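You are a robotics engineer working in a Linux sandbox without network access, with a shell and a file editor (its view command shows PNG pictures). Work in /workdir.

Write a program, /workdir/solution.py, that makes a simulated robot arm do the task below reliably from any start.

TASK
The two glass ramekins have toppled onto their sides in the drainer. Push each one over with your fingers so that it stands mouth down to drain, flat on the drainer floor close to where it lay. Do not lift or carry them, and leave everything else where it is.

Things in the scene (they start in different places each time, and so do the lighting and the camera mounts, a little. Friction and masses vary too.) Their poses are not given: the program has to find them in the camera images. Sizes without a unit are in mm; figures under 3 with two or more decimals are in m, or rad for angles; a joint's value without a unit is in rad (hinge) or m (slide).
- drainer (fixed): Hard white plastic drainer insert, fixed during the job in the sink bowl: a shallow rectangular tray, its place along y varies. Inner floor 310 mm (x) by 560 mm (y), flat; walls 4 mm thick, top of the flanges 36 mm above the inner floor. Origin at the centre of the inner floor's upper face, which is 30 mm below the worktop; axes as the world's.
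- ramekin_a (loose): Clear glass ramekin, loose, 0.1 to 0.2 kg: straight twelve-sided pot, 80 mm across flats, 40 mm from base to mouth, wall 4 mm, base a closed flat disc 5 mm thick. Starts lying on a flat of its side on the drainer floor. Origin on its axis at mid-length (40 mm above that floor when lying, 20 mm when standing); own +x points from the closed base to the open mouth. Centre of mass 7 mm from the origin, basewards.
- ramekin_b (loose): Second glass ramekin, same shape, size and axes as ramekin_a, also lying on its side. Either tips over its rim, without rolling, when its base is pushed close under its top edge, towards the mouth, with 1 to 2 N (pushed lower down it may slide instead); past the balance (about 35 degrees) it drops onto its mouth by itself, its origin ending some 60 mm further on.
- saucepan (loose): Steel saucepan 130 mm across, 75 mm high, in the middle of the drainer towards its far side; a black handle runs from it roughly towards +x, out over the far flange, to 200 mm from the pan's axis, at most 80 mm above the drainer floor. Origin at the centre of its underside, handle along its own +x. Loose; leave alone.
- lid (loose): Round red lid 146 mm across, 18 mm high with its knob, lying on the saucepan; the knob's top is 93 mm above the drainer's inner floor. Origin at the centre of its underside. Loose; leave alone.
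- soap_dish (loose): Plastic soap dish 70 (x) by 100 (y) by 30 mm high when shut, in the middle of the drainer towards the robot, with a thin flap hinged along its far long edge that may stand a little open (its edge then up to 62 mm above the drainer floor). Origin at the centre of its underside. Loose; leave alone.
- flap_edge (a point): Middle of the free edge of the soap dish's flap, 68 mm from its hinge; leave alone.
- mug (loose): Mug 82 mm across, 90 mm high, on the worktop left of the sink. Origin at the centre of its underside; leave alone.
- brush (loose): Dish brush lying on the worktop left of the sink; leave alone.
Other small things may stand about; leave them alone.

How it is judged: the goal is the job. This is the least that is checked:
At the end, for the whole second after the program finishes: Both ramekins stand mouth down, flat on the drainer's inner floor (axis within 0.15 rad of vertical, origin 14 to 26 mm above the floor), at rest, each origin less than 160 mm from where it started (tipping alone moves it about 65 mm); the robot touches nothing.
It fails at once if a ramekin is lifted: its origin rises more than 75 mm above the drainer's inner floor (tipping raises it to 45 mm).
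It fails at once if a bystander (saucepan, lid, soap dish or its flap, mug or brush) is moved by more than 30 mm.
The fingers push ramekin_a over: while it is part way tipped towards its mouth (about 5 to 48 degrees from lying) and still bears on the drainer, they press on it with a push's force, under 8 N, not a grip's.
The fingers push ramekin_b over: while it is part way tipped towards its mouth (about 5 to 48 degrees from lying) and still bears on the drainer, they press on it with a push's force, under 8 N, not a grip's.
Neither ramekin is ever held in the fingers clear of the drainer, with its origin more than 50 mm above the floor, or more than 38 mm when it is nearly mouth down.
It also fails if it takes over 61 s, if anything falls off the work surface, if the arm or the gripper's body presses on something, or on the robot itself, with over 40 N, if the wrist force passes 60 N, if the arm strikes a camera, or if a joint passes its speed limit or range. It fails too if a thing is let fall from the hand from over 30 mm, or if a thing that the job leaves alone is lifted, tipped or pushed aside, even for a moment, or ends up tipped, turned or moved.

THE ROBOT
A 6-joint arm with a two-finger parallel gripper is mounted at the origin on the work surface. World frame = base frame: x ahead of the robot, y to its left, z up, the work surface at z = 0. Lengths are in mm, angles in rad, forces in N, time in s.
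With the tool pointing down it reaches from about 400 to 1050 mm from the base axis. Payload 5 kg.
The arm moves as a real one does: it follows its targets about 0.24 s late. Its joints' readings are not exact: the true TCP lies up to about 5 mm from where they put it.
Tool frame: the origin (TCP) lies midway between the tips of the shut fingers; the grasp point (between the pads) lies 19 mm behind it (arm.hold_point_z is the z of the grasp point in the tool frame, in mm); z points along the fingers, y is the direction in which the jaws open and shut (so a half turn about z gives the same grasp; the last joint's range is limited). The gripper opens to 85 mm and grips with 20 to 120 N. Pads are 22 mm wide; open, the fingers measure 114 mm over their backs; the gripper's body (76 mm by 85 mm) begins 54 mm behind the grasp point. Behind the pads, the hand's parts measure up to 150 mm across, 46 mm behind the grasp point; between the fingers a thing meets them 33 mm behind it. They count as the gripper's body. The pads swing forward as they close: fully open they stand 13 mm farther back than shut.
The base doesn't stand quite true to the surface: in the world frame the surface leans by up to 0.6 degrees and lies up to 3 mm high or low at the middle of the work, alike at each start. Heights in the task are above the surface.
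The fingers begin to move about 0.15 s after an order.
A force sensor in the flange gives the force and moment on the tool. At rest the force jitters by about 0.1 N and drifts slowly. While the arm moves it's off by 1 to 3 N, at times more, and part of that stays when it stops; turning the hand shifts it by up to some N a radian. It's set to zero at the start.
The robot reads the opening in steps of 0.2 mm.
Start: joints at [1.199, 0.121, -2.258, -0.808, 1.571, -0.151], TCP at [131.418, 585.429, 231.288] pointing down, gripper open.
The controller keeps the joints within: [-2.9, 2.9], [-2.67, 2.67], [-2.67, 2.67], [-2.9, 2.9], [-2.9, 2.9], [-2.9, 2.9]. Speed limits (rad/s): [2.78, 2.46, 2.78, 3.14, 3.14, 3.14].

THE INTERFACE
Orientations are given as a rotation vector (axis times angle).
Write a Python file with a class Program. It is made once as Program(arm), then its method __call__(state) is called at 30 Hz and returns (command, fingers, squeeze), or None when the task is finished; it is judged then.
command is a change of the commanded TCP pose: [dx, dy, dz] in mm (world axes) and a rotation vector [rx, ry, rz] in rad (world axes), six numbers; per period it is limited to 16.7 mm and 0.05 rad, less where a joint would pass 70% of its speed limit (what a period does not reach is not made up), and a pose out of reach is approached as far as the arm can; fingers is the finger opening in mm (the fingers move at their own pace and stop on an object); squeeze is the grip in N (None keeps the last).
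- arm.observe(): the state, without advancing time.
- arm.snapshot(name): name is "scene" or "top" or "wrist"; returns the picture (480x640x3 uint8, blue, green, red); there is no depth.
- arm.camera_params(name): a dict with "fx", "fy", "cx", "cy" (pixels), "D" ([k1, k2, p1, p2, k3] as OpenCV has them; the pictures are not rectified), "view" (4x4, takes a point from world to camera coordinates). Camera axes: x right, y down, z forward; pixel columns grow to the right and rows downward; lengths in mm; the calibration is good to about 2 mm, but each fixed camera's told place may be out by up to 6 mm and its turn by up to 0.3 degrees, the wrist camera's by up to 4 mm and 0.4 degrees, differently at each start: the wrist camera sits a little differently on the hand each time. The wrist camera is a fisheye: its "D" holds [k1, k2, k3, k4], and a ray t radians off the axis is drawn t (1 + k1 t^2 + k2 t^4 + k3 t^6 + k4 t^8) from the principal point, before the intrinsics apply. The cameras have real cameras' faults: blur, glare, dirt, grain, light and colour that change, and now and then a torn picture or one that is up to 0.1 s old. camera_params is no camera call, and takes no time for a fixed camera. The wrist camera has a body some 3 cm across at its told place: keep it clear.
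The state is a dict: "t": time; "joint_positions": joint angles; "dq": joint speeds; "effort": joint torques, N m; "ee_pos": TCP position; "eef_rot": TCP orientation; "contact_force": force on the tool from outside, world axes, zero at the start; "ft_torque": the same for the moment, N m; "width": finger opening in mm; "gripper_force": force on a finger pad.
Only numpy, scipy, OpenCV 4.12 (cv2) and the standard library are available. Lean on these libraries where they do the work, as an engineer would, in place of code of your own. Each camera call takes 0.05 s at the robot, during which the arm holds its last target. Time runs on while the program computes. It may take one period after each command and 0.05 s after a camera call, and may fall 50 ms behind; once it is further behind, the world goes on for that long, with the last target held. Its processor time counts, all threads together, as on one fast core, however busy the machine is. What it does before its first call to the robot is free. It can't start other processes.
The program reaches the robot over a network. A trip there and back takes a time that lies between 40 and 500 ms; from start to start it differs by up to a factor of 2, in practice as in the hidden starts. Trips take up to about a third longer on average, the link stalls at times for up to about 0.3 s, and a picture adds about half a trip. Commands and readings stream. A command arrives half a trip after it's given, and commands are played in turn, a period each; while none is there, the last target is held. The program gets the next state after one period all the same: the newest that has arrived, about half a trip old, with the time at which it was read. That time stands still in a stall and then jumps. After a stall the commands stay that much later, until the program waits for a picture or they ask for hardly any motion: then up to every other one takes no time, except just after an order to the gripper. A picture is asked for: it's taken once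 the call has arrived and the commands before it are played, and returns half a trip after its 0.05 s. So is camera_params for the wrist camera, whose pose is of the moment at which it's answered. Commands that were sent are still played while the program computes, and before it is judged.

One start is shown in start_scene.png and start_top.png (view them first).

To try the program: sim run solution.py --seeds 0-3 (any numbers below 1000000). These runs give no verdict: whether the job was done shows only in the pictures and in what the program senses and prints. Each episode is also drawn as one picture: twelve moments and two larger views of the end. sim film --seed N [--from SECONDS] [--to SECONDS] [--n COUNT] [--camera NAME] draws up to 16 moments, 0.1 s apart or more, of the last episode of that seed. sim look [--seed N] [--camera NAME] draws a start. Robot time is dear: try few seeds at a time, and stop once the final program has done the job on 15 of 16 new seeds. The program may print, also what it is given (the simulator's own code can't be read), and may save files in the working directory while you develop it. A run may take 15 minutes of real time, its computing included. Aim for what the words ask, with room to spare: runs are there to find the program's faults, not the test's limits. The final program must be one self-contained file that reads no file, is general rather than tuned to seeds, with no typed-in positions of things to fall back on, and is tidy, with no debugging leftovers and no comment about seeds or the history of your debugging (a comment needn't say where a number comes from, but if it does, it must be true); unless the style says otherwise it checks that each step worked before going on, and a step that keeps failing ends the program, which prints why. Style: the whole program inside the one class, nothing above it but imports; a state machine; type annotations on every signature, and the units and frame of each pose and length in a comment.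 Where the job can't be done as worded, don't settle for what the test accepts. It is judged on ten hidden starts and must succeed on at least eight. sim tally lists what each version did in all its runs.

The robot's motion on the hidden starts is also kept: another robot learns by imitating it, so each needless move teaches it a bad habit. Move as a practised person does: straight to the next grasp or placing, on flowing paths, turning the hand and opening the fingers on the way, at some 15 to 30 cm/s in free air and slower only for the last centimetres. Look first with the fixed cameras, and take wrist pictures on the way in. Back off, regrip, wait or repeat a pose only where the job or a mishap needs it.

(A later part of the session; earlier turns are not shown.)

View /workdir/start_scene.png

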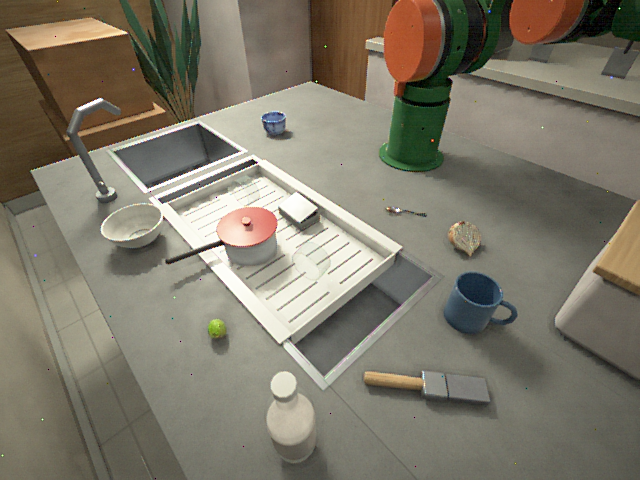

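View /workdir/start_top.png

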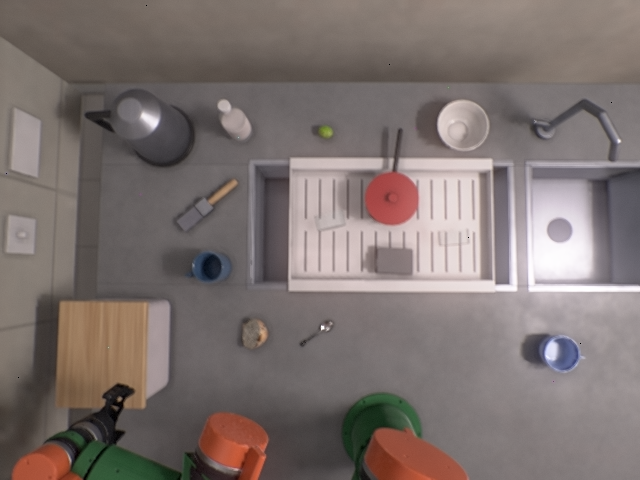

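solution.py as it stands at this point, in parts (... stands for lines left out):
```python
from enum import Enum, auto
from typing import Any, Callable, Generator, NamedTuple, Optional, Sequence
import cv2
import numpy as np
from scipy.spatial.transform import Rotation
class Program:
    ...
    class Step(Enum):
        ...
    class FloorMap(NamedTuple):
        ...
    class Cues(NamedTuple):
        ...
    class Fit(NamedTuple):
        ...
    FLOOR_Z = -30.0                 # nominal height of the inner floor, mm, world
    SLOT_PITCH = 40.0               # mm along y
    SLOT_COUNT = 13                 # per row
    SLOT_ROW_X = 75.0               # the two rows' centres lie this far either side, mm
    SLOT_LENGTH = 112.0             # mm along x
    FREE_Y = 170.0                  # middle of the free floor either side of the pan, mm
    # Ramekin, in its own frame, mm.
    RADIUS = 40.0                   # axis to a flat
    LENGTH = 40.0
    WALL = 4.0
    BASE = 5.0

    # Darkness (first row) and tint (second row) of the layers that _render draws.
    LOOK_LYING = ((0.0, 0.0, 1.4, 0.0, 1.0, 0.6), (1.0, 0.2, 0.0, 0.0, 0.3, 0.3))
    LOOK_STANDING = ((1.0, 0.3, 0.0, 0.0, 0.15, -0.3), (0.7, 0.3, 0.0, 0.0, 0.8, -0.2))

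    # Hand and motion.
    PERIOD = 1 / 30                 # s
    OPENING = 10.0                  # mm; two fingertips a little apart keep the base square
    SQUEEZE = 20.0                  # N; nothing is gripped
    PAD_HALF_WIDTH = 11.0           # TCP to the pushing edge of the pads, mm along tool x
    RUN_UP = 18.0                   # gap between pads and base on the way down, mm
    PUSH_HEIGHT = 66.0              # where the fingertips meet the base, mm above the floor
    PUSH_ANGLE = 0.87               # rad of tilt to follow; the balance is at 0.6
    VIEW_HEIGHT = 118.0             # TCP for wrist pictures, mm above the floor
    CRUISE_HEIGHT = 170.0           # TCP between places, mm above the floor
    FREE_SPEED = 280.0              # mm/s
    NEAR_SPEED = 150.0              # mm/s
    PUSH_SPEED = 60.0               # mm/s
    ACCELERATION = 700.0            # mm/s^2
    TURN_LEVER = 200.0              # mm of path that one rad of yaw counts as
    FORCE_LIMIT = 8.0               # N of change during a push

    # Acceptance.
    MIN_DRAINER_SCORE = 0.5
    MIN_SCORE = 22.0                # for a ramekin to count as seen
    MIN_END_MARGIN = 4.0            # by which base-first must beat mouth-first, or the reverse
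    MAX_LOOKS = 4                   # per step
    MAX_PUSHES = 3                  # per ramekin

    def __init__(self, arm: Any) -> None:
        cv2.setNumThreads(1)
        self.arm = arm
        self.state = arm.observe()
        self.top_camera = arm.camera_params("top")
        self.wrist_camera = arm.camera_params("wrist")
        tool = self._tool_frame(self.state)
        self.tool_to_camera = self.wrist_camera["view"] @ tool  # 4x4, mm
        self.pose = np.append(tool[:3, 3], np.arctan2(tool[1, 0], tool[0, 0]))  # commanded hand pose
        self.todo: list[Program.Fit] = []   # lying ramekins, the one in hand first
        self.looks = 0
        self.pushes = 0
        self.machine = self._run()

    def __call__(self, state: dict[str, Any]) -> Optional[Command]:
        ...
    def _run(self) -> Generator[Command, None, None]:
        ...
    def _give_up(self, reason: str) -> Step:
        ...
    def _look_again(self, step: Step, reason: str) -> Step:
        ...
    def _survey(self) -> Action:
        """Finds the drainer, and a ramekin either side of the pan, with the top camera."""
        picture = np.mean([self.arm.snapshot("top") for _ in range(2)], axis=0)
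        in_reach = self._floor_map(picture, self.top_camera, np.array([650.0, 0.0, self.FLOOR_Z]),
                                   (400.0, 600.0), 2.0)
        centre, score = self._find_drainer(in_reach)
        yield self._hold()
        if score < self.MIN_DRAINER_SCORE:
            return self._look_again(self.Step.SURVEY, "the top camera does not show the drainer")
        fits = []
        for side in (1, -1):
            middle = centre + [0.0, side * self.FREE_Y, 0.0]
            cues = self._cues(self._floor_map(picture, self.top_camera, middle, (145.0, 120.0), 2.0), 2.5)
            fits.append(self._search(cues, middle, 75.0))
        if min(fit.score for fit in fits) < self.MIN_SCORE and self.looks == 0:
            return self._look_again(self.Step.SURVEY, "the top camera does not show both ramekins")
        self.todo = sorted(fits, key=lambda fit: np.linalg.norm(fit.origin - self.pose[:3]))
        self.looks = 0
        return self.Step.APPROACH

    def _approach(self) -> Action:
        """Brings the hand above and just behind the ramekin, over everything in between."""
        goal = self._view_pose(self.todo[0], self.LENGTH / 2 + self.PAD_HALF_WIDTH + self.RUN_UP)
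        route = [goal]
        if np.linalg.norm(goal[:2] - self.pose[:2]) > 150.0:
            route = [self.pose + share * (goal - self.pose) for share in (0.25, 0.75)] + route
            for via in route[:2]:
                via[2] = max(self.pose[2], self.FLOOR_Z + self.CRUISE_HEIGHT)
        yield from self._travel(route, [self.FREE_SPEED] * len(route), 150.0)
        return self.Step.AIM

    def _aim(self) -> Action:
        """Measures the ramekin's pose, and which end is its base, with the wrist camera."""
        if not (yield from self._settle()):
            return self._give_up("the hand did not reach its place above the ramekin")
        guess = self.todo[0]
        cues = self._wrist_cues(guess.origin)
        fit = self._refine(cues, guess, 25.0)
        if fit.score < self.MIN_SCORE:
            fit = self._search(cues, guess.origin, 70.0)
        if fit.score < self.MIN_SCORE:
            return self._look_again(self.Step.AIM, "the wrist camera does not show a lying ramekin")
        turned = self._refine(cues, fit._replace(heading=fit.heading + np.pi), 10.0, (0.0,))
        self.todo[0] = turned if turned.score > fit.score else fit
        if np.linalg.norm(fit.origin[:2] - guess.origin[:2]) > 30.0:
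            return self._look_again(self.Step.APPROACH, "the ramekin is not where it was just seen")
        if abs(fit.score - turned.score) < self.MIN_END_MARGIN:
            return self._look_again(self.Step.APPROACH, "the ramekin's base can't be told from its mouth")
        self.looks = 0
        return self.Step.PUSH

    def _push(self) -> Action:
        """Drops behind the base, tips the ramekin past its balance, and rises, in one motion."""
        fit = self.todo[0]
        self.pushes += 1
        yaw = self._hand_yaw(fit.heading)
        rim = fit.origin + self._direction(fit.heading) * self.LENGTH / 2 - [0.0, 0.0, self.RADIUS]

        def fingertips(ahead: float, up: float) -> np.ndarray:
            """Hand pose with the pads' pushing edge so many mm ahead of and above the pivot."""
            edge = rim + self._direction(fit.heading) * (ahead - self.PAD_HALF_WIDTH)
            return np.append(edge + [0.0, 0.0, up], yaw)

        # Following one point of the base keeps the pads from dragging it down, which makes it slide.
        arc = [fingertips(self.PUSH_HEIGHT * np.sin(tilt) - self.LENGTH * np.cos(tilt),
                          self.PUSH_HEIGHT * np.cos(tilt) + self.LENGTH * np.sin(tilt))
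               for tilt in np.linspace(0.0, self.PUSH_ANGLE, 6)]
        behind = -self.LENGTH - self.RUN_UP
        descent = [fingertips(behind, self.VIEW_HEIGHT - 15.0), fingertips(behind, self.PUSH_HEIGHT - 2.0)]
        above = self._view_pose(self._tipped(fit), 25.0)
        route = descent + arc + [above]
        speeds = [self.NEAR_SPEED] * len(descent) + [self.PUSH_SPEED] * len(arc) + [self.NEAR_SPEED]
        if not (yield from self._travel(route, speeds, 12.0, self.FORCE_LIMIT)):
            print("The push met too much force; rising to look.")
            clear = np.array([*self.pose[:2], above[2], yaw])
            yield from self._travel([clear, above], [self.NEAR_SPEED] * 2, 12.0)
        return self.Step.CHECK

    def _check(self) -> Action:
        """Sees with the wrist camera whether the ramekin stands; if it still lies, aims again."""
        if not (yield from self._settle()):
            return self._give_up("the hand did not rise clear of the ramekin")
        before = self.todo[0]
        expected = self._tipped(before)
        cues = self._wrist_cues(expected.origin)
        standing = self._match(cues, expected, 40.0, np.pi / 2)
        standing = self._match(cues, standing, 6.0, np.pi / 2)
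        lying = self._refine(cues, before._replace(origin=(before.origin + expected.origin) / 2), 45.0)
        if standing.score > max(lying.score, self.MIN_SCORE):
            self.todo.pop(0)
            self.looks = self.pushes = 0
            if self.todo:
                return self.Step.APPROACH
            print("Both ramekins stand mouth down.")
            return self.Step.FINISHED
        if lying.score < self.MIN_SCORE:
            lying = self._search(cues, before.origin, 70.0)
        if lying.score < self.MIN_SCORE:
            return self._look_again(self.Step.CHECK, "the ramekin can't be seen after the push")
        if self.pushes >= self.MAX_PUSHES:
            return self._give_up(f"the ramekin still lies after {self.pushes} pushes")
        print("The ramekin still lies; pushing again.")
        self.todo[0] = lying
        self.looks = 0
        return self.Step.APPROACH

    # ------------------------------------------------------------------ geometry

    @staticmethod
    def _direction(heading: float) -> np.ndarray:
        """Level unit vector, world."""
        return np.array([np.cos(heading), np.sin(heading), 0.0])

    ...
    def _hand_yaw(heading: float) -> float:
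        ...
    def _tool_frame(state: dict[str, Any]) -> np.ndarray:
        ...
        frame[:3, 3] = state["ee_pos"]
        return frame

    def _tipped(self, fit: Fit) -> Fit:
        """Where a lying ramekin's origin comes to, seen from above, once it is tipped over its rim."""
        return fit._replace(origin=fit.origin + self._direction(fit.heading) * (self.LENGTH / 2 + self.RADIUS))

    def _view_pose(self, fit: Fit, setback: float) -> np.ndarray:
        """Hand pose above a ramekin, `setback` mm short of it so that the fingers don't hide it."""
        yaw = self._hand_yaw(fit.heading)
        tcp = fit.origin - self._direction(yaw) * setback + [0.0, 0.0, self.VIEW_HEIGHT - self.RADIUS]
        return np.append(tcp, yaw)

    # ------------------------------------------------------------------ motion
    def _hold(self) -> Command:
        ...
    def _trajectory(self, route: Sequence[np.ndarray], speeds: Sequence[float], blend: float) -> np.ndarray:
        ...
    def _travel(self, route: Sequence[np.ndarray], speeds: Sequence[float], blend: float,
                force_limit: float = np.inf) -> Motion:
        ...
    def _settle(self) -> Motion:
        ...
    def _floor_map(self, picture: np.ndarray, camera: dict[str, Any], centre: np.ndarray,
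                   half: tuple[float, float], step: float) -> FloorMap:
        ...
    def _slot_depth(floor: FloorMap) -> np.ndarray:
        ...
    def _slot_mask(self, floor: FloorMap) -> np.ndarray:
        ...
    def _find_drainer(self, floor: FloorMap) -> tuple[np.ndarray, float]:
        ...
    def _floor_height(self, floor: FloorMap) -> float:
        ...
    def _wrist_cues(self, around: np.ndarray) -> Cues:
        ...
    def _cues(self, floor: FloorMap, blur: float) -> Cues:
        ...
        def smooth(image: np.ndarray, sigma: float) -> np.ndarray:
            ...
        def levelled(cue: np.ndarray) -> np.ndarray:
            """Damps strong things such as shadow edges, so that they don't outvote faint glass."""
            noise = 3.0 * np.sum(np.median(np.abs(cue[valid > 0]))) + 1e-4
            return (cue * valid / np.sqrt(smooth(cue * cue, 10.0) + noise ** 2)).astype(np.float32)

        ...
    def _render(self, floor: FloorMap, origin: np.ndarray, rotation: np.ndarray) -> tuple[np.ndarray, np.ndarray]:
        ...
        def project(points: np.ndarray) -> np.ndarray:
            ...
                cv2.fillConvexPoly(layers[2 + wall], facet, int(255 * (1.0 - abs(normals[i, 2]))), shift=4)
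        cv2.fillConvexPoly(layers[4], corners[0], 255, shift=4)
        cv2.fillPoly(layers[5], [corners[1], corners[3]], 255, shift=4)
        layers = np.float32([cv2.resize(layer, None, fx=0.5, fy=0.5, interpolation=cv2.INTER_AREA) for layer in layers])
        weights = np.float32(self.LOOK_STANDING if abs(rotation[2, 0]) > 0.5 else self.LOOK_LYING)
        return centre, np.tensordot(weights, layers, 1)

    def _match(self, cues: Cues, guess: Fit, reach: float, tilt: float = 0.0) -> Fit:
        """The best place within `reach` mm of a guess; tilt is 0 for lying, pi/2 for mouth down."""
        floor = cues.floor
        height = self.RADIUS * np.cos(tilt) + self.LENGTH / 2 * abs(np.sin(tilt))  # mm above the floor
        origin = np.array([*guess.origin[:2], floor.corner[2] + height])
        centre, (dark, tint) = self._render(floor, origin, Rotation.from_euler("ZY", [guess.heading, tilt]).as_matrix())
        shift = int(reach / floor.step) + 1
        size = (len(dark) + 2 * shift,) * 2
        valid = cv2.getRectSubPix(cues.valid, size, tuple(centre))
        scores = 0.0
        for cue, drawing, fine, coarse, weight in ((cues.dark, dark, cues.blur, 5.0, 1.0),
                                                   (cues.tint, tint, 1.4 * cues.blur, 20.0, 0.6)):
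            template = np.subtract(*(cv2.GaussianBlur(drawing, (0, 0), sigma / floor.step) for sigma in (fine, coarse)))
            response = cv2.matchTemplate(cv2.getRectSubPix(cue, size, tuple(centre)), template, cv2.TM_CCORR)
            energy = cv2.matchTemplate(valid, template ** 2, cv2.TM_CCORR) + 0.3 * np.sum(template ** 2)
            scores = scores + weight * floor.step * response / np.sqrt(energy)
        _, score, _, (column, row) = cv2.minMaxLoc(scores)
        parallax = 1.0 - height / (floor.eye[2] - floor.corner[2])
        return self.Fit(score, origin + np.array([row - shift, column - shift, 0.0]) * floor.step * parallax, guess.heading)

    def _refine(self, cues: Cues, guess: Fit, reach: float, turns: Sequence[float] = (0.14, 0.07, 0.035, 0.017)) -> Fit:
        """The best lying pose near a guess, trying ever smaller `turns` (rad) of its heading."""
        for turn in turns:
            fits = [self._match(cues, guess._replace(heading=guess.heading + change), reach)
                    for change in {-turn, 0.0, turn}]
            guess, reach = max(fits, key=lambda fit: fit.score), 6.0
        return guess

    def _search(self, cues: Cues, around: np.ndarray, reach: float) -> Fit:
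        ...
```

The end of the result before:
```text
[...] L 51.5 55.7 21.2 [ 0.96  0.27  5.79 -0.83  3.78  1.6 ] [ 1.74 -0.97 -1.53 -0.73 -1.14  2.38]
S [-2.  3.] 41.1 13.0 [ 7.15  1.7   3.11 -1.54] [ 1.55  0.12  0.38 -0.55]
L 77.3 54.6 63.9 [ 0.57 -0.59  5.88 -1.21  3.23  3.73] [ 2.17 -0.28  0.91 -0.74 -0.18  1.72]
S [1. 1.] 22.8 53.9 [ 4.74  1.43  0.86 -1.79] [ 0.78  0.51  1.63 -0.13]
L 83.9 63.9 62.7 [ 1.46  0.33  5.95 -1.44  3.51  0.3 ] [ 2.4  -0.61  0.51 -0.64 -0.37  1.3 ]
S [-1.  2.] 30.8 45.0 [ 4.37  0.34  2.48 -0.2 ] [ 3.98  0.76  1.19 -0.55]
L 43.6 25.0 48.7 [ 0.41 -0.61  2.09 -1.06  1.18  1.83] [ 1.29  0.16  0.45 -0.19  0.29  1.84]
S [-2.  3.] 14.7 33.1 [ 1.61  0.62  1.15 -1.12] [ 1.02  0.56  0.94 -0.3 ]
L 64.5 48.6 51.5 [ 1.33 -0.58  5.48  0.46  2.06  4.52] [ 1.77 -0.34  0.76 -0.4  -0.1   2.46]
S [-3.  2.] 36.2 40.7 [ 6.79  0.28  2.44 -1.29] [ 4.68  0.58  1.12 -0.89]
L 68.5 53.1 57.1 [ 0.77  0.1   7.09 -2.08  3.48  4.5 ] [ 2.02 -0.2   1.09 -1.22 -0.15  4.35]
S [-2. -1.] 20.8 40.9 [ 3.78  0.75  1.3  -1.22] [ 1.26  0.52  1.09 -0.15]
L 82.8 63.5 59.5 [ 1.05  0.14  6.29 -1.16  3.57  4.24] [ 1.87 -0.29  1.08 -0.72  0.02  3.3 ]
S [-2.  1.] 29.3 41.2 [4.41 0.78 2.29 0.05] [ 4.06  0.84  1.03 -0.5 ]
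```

```bash
cd /workdir; python3 - <<'E'
s=open('solution.py').read()
s=s.replace("((0.0, 0.0, 1.4, 0.0, 1.0, 0.6), (1.0, 0.2, 0.0, 0.0, 0.3, 0.3))","((0.2, 0.0, 1.7, -0.3, 1.0, 0.8), (1.0, 0.0, 0.3, -0.3, 0.0, 1.0))")
s=s.replace("((1.0, 0.3, 0.0, 0.0, 0.15, -0.3), (0.7, 0.3, 0.0, 0.0, 0.8, -0.2))","((1.0, 0.2, 0.0, 0.0, 0.4, -0.25), (1.0, 0.25, 0.0, 0.0, 0.55, -0.15))")
open('solution.py','w').write(s)
E
cat > off.py <<'E'
import pickle,sys,cv2,numpy as np,glob
from solution import Program
np.set_printoptions(precision=1,suppress=True,linewidth=200)
P=Program.__new__(Program);rng=np.random.default_rng(0)
for f in sorted(glob.glob('logs/*'))[int(sys.argv[1]):]:
    L=pickle.load(open(f,'rb'));seen=set()
    tp=[p.astype(float) for n,p,_ in L['pics'] if n=='top'];dd=np.abs(cv2.blur(tp[0]-tp[1],(5,5))).mean((1,2));print(f,'top diff',np.array([dd.min(),dd.max()]))
    for i,a,fit,pu in L['cues']:
        if (pu,a[1]) in seen: continue
        seen.add((pu,a[1]))
        _,pic,st=L['pics'][i];pic=cv2.medianBlur(pic,3);F=P.Fit(**fit)
        cam={**L['wrist'],'view':L['t2c']@np.linalg.inv(P._tool_frame(st))}
        z=P._floor_height(P._floor_map(pic,cam,np.r_[a[:2],-30],(110,110),1.))
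        c=P._cues(P._floor_map(pic,cam,np.r_[a[:2],z],(120,110),1.25),1.5)
        if pu:
            s=P._match(c,P._match(c,P._tipped(F),40,np.pi/2),6,np.pi/2);u=P._match(c,s,10,-np.pi/2)
            l=P._refine(c,F._replace(origin=(F.origin+a)/2),45)
            print('   S stand %.1f  lying %.1f  up %.1f'%(s.score,l.score,u.score),z)
        else:
            g=P._refine(c,F,25);t=P._refine(c,g._replace(heading=g.heading+np.pi),10,(0.,))
            w=P._refine(c,F._replace(heading=F.heading+np.pi+.15,origin=F.origin+[12,-12,0]),25);w2=P._refine(c,w._replace(heading=w.heading+np.pi),10,(0.,))
            s=P._match(c,P._match(c,g,40,np.pi/2),6,np.pi/2);e=P._match(c,P._match(c,g._replace(origin=g.origin+[85,0,0]),10,np.pi/2),6,np.pi/2)
            print(' L %.1f turned %.1f | from wrong %.1f -> %.1f'%(g.score,t.score,w.score,w2.score),(w2.origin-g.origin)[:2],'| stand-on-lying %.1f empty %.1f'%(s.score,e.score),z)
E
python3 off.py 0
```

```text
logs/217230844.pkl top diff [0.1 0.4]
 L 39.9 turned 28.9 | from wrong 29.7 -> 40.2 [ 0.3 -0.3] | stand-on-lying 11.4 empty 14.4 -30.98299202137241
   S stand 18.5  lying 12.9  up 11.4 -32.536953148933094
logs/217232507.pkl top diff [0.2 0.4]
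 L 46.7 turned 42.5 | from wrong 42.8 -> 46.1 [ 0.3 -0.3] | stand-on-lying 16.2 empty 4.0 -30.537109470984433
   S stand 39.7  lying 21.0  up 22.0 -34.91831521134941
 L 60.2 turned 46.7 | from wrong 47.5 -> 59.6 [ 0.3 -0.3] | stand-on-lying 17.7 empty 3.9 -30.906441954110733
   S stand 35.7  lying 18.9  up 20.1 -30.0
logs/217311034.pkl top diff [0.3 1. ]
 L 69.5 turned 55.0 | from wrong 55.8 -> 69.3 [ 0.3 -0.3] | stand-on-lying 22.9 empty 4.3 -28.793242190640427
   S stand 47.8  lying 25.2  up 21.5 -31.673913519293222
 L 79.5 turned 61.9 | from wrong 62.3 -> 80.2 [0.3 0.7] | stand-on-lying 23.3 empty 14.2 -30.457019119479128
   S stand 34.3  lying 19.9  up 23.3 -32.79182061112215
logs/217311890.pkl top diff [0.8 5.8]
 L 71.6 turned 58.6 | from wrong 59.6 -> 70.8 [ 0.3 -0.3] | stand-on-lying 21.3 empty 9.2 -32.3884038235112
   S stand 47.2  lying 23.5  up 20.6 -34.28941333121594
 L 74.2 turned 57.7 | from wrong 58.7 -> 74.1 [ 0.3 -0.3] | stand-on-lying 27.5 empty 5.0 -32.61065927403652
   S stand 45.0  lying 26.3  up 21.0 -38.216967115089915
logs/217312008.pkl top diff [0.1 0.3]
 L 51.5 turned 40.8 | from wrong 41.1 -> 52.0 [ 0.3 -0.3] | stand-on-lying 13.5 empty 5.8 -33.07235166078257
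   S stand 38.6  lying 16.6  up 15.2 -34.7570102608133
 L 52.9 turned 38.7 | from wrong 38.7 -> 52.4 [-0.8 -0.3] | stand-on-lying 12.5 empty 4.7 -34.68847154774039
   S stand 39.5  lying 12.3  up 18.6 -36.85592470745192
logs/217312528.pkl top diff [ 0.2 10.4]
 L 79.5 turned 65.1 | from wrong 65.1 -> 79.0 [ 0.3 -0.3] | stand-on-lying 20.7 empty 3.0 -37.486625843533176
   S stand 43.2  lying 27.9  up 24.2 -36.61941222097167
 L 86.4 turned 70.8 | from wrong 69.8 -> 86.2 [0.3 0.8] | stand-on-lying 25.2 empty 7.5 -35.65841142285413
   S stand 45.6  lying 26.0  up 21.2 -41.21817449890597
logs/217326131.pkl top diff [0.9 8.3]
 L 45.0 turned 38.5 | from wrong 39.3 -> 44.7 [0.3 0.7] | stand-on-lying 16.0 empty 2.4 -29.67195938447594
   S stand 26.1  lying 19.2  up 10.0 -30.0
 L 66.0 turned 56.2 | from wrong 55.8 -> 66.5 [ 0.3 -0.3] | stand-on-lying 26.5 empty 14.2 -29.9887861104242
   S stand 48.0  lying 20.6  up 22.9 -35.04694616915327
logs/217326384.pkl top diff [0.2 1.5]
 L 71.6 turned 57.6 | from wrong 58.2 -> 71.9 [ 0.3 -0.3] | stand-on-lying 24.9 empty 6.7 -32.0629641374278
   S stand 38.5  lying 26.8  up 17.4 -34.19004838628925
 L 85.2 turned 68.3 | from wrong 68.5 -> 84.5 [ 0.3 -0.3] | stand-on-lying 22.9 empty 11.7 -31.617547665747765
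   S stand 39.6  lying 17.7  up 23.2 -34.388793772868326
```

```bash
cd /workdir; python3 - <<'E'
import pickle,cv2,numpy as np
r=[]
for f in ('217312528','217326131','217311890'):
    L=pickle.load(open(f'logs/{f}.pkl','rb'));a,b=[p for n,p,_ in L['pics'] if n=='top'][:2]
    r.append(np.hstack([a,b,np.clip((a.astype(int)-b)*4+128,0,255).astype(np.uint8)]))
cv2.imwrite('o0.png',np.vstack(r))
E
```

View /workdir/o0.png

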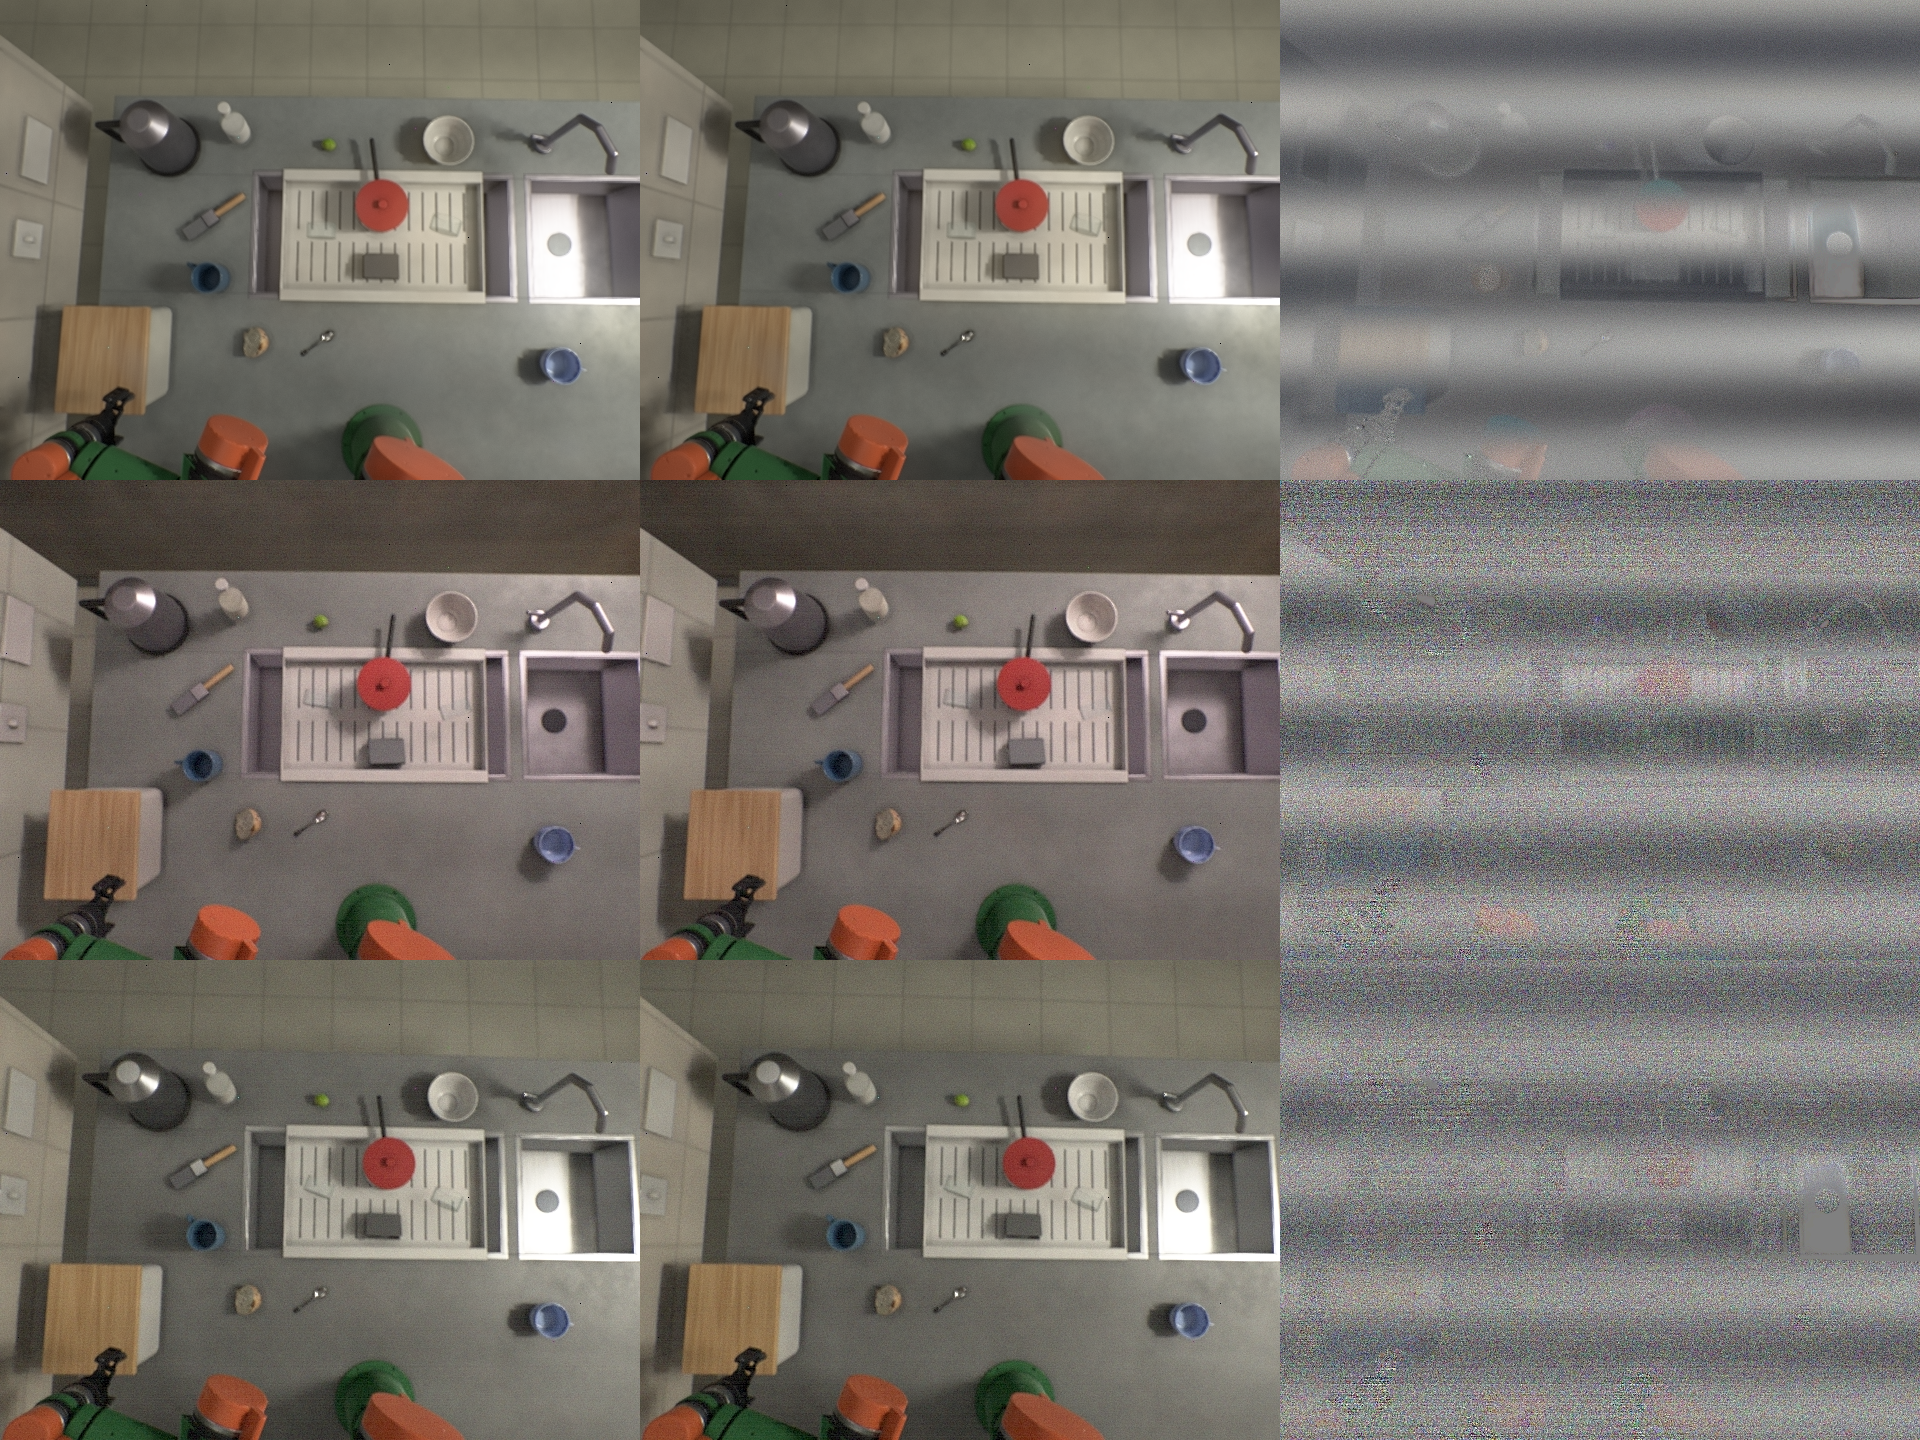

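```bash
cd /workdir; python3 - <<'E'
s=open('solution.py').read()
def rep(a,b):
    global s
    assert s.count(a)==1,a
    s=s.replace(a,b)
def block(a,b,new):
    global s
    i=s.index(a);j=s.index(b,i);s=s[:i]+new+s[j:]
rep("((0.2, 0.0, 1.7, -0.3, 1.0, 0.8), (1.0, 0.0, 0.3, -0.3, 0.0, 1.0))","((0.05, 0.0, 1.1, 0.0, 1.0, 0.8), (1.0, 0.2, 0.0, 0.0, 0.3, 0.5))")
rep("""when lying
""","""when lying
        lead: float = 0.0   # score by which this heading beat its opposite, over all pictures so far
""")
block("    MIN_SCORE = 22.0","    MAX_LOOKS","""    FAINT_SCORE = 11.0              # enough for a standing ramekin where none is seen lying
    MIN_SCORE = 20.0                # for a ramekin to count as seen
    SURE_SCORE = 32.0               # needs no wider search
    MIN_LEAD = 6.0                  # for the base to count as told from the mouth
""")
block("        fits = []\n        for side","        self.todo = sorted","""        fits = []
        for side in (1, -1):
            middle = centre + [0.0, side * self.FREE_Y, 0.0]
            cues = self._cues(self._floor_map(picture, self.top_camera, middle, (145.0, 120.0), 2.0), 2.5)
            fit = self._orient(cues, self._search(cues, middle, 75.0))
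            if fit.score < self.MIN_SCORE:
                print("A ramekin is too faint for the top camera; the wrist camera will search its side.")
                fit = self.Fit(0.0, middle + [0.0, 0.0, self.RADIUS], 0.0)
            fits.append(fit)
""")
block("            route = [self.pose + share","        yield from self._travel(route, [self.FREE","""            early, late = (self.pose + share * (goal - self.pose) for share in (0.25, 0.75))
            late[2] = self.FLOOR_Z + self.CRUISE_HEIGHT
            early[2] = max(self.pose[2], late[2])
            route = [early, late, goal]
""")
block("        fit = self._refine(cues, guess, 25.0)","        self.looks = 0\n        return self.Step.PUSH","""        fit = self._refine(cues, guess, 25.0)
        if min(guess.score, fit.score) < self.SURE_SCORE:
            fit = max(fit, self._search(cues, guess.origin, 70.0), key=lambda found: found.score)
        if fit.score < self.MIN_SCORE:
            return self._look_again(self.Step.AIM, "the wrist camera does not show a lying ramekin")
        if np.linalg.norm(fit.origin[:2] - guess.origin[:2]) > 30.0:
            self.todo[0] = self._orient(cues, fit)
            return self._look_again(self.Step.APPROACH, "the ramekin is not where it was just seen")
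        self.todo[0] = self._orient(cues, fit, guess.lead * np.cos(fit.heading - guess.heading))
        if self.todo[0].lead < self.MIN_LEAD:
            return self._look_again(self.Step.APPROACH, "the ramekin's base can't be told from its mouth")
""")
block("        if standing.score > max(lying.score","    # ------------------------------------------------------------------ geometry","""        if max(standing.score, lying.score) < self.MIN_SCORE:
            lying = self._search(cues, before.origin, 70.0)
        if lying.score > max(1.3 * standing.score, self.MIN_SCORE):
            if self.pushes >= self.MAX_PUSHES:
                return self._give_up(f"the ramekin still lies after {self.pushes} pushes")
            print("The ramekin still lies; pushing again.")
            self.todo[0] = lying._replace(lead=before.lead * np.cos(lying.heading - before.heading))
            self.looks = 0
            return self.Step.APPROACH
        if standing.score < self.FAINT_SCORE:
            return self._look_again(self.Step.CHECK, "the ramekin can't be seen after the push")
        self.todo.pop(0)
        self.looks = self.pushes = 0
        if self.todo:
            return self.Step.APPROACH
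        print("Both ramekins were tipped over and stand.")
        return self.Step.FINISHED

""")
rep("noise = 3.0 * np.sum(np.median(np.abs(cue[valid > 0]))) + 1e-4","noise = 3.0 * np.median(np.abs(cue[valid > 0])) + 1e-4")
rep("""reach: float, turns: Sequence[float] = (0.14, 0.07, 0.035, 0.017)) -> Fit:""","""reach: float,
                turns: Sequence[float] = (0.14, 0.07, 0.035, 0.017)) -> Fit:""")
rep("for change in {-turn, 0.0, turn}]","for change in (-turn, 0.0, turn)]")
s+='''
    def _orient(self, cues: Cues, fit: Fit, earlier_lead: float = 0.0) -> Fit:
        """Settles which end of a lying ramekin is its mouth, counting earlier pictures' lead too."""
        turned = self._match(cues, fit._replace(heading=fit.heading + np.pi), 10.0)
        lead = earlier_lead + fit.score - turned.score
        if lead < 0.0:
            fit = self._refine(cues, turned, 6.0)
        return fit._replace(lead=abs(lead))
'''
open('solution.py','w').write(s)
E
cat solution.py devtail.py > dev.py
cat dev.py - > miss.py <<'E'
_P2=Program
class Program(_P2):
    def _push(s):
        s.PUSH_HEIGHT=(92. if s.pushes==0 else 66.) if len(s.todo)==2 else 58.
        return (yield from super()._push())
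E
sim run miss.py --seeds 0-1
```

```text
seed 0: ran (14.03 s, 0.97 s of it while the program computed)
  peaks (forces smoothed over 0.04 s; joint_speed as a share of its limit): {'wrist_N': 1.15, 'joint_speed': 0.3}
  printed:
        _search 60.2 [599.1 165.1  10. ] -26
        _match 40.4 [597.2 167.1  10. ] 154
        _search 48.9 [ 577.9 -190.3   10. ] 12
        _match 38.1 [ 575.9 -190.3   10. ] 192
      pic t=4.08 dq 0.018 [554.  188.5  90.2]
      floor -31.6
        _refine 39.2 [591.7 164.1   8.4] -28
        _match 26.1 [592.8 164.1   8.4] 152
      pic t=6.98 dq 0.026 [625.1 147.9  89.2]
      floor -32.0
        _match 9.9 [663.2 174.  -12. ] -28
        _match 12.2 [662.  175.2 -12. ] -28
        _refine 16.7 [590.6 167.    8. ] -30
        _search 14.7 [515.3 227.8   8. ] 102
      pic t=9.70 dq 0.035 [ 530.8 -198.8   90.6]
      floor -31.4
        _refine 49.6 [ 571.5 -189.3    8.6] 13
        _match 28.9 [ 571.5 -189.3    8.6] 193
      pic t=12.60 dq 0.060 [ 606.8 -181.7   87.9]
      floor -33.2
        _match 33.6 [ 630.  -173.4  -13.2] 13
        _match 33.7 [ 630.  -173.4  -13.2] 13
        _refine 11.3 [ 632.6 -177.2    6.8] 22
    Both ramekins were tipped over and stand.
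    /workdir/logs/217427097.pkl
seed 1: ran (18.16 s, 1.09 s of it while the program computed)
  peaks (forces smoothed over 0.04 s; joint_speed as a share of its limit): {'wrist_N': 1.34, 'joint_speed': 0.21}
  printed:
        _search 48.4 [542.7 243.9  10. ] 0
        _match 44.5 [550.5 243.9  10. ] 180
        _search 53.5 [ 565.9 -127.    10. ] -4
        _match 33.2 [ 564. -127.   10.] 176
      pic t=3.80 dq 0.010 [493.  245.7  90.5]
      floor -32.0
        _refine 46.2 [551.2 240.7   8. ] 0
        _match 39.5 [551.2 240.7   8. ] 180
      pic t=6.78 dq 0.022 [588.2 241.4  88. ]
      floor -33.9
        _match 7.2 [649.4 226.9 -13.9] 0
        _match 8.1 [654.  226.9 -13.9] 0
        _refine 29.0 [551.5 241.8   6.1] 1
    The ramekin still lies; pushing again.
      pic t=8.04 dq 0.021 [504.9 241.5  84.9]
      floor -31.8
        _refine 47.2 [551.5 241.8   8.2] 1
        _search 47.1 [551.5 240.8   8.2] 2
        _match 40.8 [551.5 240.8   8.2] 181
      pic t=11.28 dq 0.037 [587.4 243.1  87.1]
      floor -34.7
        _match 37.7 [609.2 242.9 -14.7] 1
        _match 38.2 [609.2 242.9 -14.7] 1
        _refine 21.8 [613.3 243.4   5.3] -6
      pic t=13.71 dq 0.015 [ 518.3 -121.8   90.9]
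      floor -31.8
        _refine 57.3 [ 573.4 -131.3    8.2] -6
        _match 40.6 [ 573.4 -131.3    8.2] 174
      pic t=16.72 dq 0.049 [ 608.9 -134.8   86.7]
      floor -30.0
        _match 35.2 [ 630.7 -135.3  -10. ] -6
        _match 35.1 [ 630.7 -136.4  -10. ] -6
        _refine 19.2 [ 633.9 -136.5   10. ] -7
    Both ramekins were tipped over and stand.
    /workdir/logs/217430468.pkl
seed 0 drawn, picture: /workdir/pics/film_20_0.png
seed 1 drawn, picture: /workdir/pics/film_20_1.png
2 run
```

```bash
cd /workdir; python3 - <<'E'
s=open('solution.py').read()
def rep(a,b):
    global s
    assert s.count(a)==1,a
    s=s.replace(a,b)
rep("""    def _view_pose(self, fit: Fit, setback: float) -> np.ndarray:
        \"\"\"Hand pose above a ramekin, `setback` mm short of it so that the fingers don't hide it.\"\"\"""","""    def _view_pose(self, fit: Fit, setback: float, height: float) -> np.ndarray:
        \"\"\"Hand pose `height` mm above the floor and `setback` mm short of a lying ramekin's origin.\"\"\"""")
rep("[0.0, 0.0, self.VIEW_HEIGHT - self.RADIUS]","[0.0, 0.0, height - self.RADIUS]")
rep("self.PAD_HALF_WIDTH + self.RUN_UP)","self.PAD_HALF_WIDTH + self.RUN_UP, self.VIEW_HEIGHT)")
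rep("""        above = self._view_pose(self._tipped(fit), 25.0)
""","""        # From up here the wrist camera sees both where the ramekin lay and where it should land.
        above = self._view_pose(self._tipped(fit), 33.0, self.CRUISE_HEIGHT)
""")
rep("len(arc) + [self.NEAR_SPEED]","len(arc) + [self.FREE_SPEED]")
rep("# TCP for wrist pictures, mm","# TCP while aiming, mm")
rep("""        cues = self._wrist_cues(expected.origin)
""","""        between = (before.origin + expected.origin) / 2
        cues = self._wrist_cues(between)
""")
rep("""        lying = self._refine(cues, before._replace(origin=(before.origin + expected.origin) / 2), 45.0)
        if max(standing.score, lying.score) < self.MIN_SCORE:
            lying = self._search(cues, before.origin, 70.0)
        if lying.score > max(1.3 * standing.score, self.MIN_SCORE):
""","""        lying = self._refine(cues, before._replace(origin=between), 45.0)
        if max(standing.score, lying.score) < self.FAINT_SCORE:
            lying = self._search(cues, between, 70.0)
        if max(standing.score, lying.score) < self.FAINT_SCORE:
            return self._look_again(self.Step.CHECK, "the ramekin can't be seen after the push")
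        if lying.score > standing.score:
""")
rep("""        if standing.score < self.FAINT_SCORE:
            return self._look_again(self.Step.CHECK, "the ramekin can't be seen after the push")
        self.todo.pop""","        self.todo.pop")
rep("""FAINT_SCORE = 11.0              # enough for a standing ramekin where none is seen lying
    MIN_SCORE = 20.0                # for a ramekin to count as seen""","""FAINT_SCORE = 14.0              # enough to tell standing from lying after a push
    MIN_SCORE = 20.0                # enough to aim by""")
open('solution.py','w').write(s)
E
cat solution.py devtail.py > dev.py
cat dev.py - > miss.py <<'E'
_P2=Program
class Program(_P2):
    def _push(s):
        s.PUSH_HEIGHT=(92. if s.pushes==0 else 66.) if len(s.todo)==2 else 73.
        return (yield from super()._push())
E
sim run miss.py --seeds 0,6
```

```text
seed 0: ran (18.33 s, 1.09 s of it while the program computed)
  peaks (forces smoothed over 0.04 s; joint_speed as a share of its limit): {'wrist_N': 10.73, 'joint_speed': 0.31}
  printed:
        _search 60.2 [599.1 165.1  10. ] -26
        _match 40.4 [597.2 167.1  10. ] 154
        _search 48.9 [ 577.9 -190.3   10. ] 12
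        _match 38.1 [ 575.9 -190.3   10. ] 192
      pic t=4.08 dq 0.018 [554.  188.5  90.2]
      floor -31.6
        _refine 39.2 [591.7 164.1   8.4] -28
        _match 26.1 [592.8 164.1   8.4] 152
      pic t=7.28 dq 0.052 [617.7 151.3 139. ]
      floor -33.0
        _match 9.7 [662.2 174.5 -13. ] -28
        _match 12.1 [661.1 175.7 -13. ] -28
        _refine 21.9 [589.8 166.4   7. ] -27
    The ramekin still lies; pushing again.
      pic t=8.47 dq 0.056 [548.1 188.2  86.6]
      floor -31.8
        _refine 42.5 [590.9 165.3   8.2] -28
        _search 42.5 [590.9 165.3   8.2] -28
        _match 27.6 [591.9 165.3   8.2] 152
      pic t=11.86 dq 0.083 [617.4 152.7 139.5]
      floor -31.9
        _match 23.4 [646.2 138.3 -11.9] -28
        _match 23.1 [646.2 138.3 -11.9] -28
        _refine 16.1 [641.4 135.9   8.1] -21
      pic t=14.21 dq 0.047 [ 530.3 -198.3   90. ]
      floor -30.7
        _refine 50.0 [ 572.6 -190.3    9.3] 13
        _match 29.1 [ 571.5 -189.3    9.3] 193
    The push met too much force; rising to look.
      pic t=16.90 dq 0.028 [ 595.6 -183.6  135.6]
      floor -34.0
        _match 14.7 [ 667.3 -140.6  -14. ] 13
        _match 15.0 [ 666.1 -141.8  -14. ] 13
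        _refine 10.8 [ 585.4 -216.3    6. ] 3
    Both ramekins were tipped over and stand.
    /workdir/logs/217467723.pkl
seed 6: ran (26.67 s, 2.27 s of it while the program computed)
  peaks (forces smoothed over 0.04 s; joint_speed as a share of its limit): {'wrist_N': 14.95, 'joint_speed': 0.26}
  printed:
        _search 48.7 [606.7 159.6  10. ] -10
        _match 33.3 [604.8 161.5  10. ] 170
        _search 29.5 [ 583.5 -217.1   10. ] -160
        _match 29.7 [ 583.5 -217.1   10. ] 20
        _refine 29.8 [ 583.5 -217.1   10. ] 19
      pic t=4.28 dq 0.014 [557.3 170.1  90.2]
      floor -30.7
        _refine 43.5 [607.8 160.7   9.3] -11
        _match 34.4 [607.8 160.7   9.3] 169
      pic t=7.52 dq 0.036 [635.8 155.6 138.9]
      floor -32.4
        _match 12.7 [705.3 176.2 -12.4] -11
        _match 12.2 [704.1 175.  -12.4] -11
        _refine 23.1 [603.4 162.6   7.6] -13
    The ramekin still lies; pushing again.
      pic t=8.76 dq 0.049 [557.9 173.7  87.5]
      floor -30.1
        _refine 42.8 [606.6 161.5   9.9] -11
        _search 42.5 [606.6 161.5   9.9] -10
        _match 34.6 [607.6 161.5   9.9] 169
      pic t=12.43 dq 0.020 [632.7 156.5 137.4]
      floor -34.3
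        _match 33.2 [659.6 153.6 -14.3] -11
        _match 30.6 [660.8 152.5 -14.3] -11
        _refine 18.9 [660.  149.3   5.7] 1
      pic t=15.07 dq 0.018 [ 537.9 -232.    89.9]
      floor -30.2
        _refine 60.5 [ 584.5 -215.     9.8] 20
        _search 60.5 [ 584.5 -215.     9.8] 20
        _match 46.9 [ 584.5 -214.     9.8] 200
    The push met too much force; rising to look.
      pic t=18.20 dq 0.020 [ 606.8 -205.   135.6]
      floor -31.4
        _match 18.3 [ 653.8 -220.2  -11.4] 20
        _match 18.4 [ 652.6 -217.9  -11.4] 20
        _refine 18.5 [ 575.7 -207.     8.6] 19
    The ramekin still lies; pushing again.
      pic t=19.48 dq 0.040 [ 531.7 -222.5   88.5]
      floor -29.5
        _refine 18.4 [ 552.4 -217.5   10.5] 31
        _search 22.1 [ 542.9 -220.7   10.5] -138
        _match 19.9 [ 551.4 -212.2   10.5] 42
      pic t=21.07 dq 0.111 [ 506.9 -252.3   88.3]
      floor -29.3
        _refine 23.4 [ 541.8 -217.5   10.7] -132
        _search 23.3 [ 540.8 -216.5   10.7] -126
        _match 18.1 [ 541.8 -216.5   10.7] 48
      pic t=25.23 dq 0.061 [ 481.2 -285.9  140.7]
      floor -31.5
        _match 38.3 [ 527.4 -229.3  -11.5] -132
        _match 52.5 [ 526.3 -229.3  -11.5] -132
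        _refine 24.9 [ 534.9 -216.9    8.5] -122
    Both ramekins were tipped over and stand.
    /workdir/logs/217475667.pkl
seed 0 drawn, picture: /workdir/pics/film_22_0.png
seed 6 drawn, picture: /workdir/pics/film_22_6.png
2 run
```

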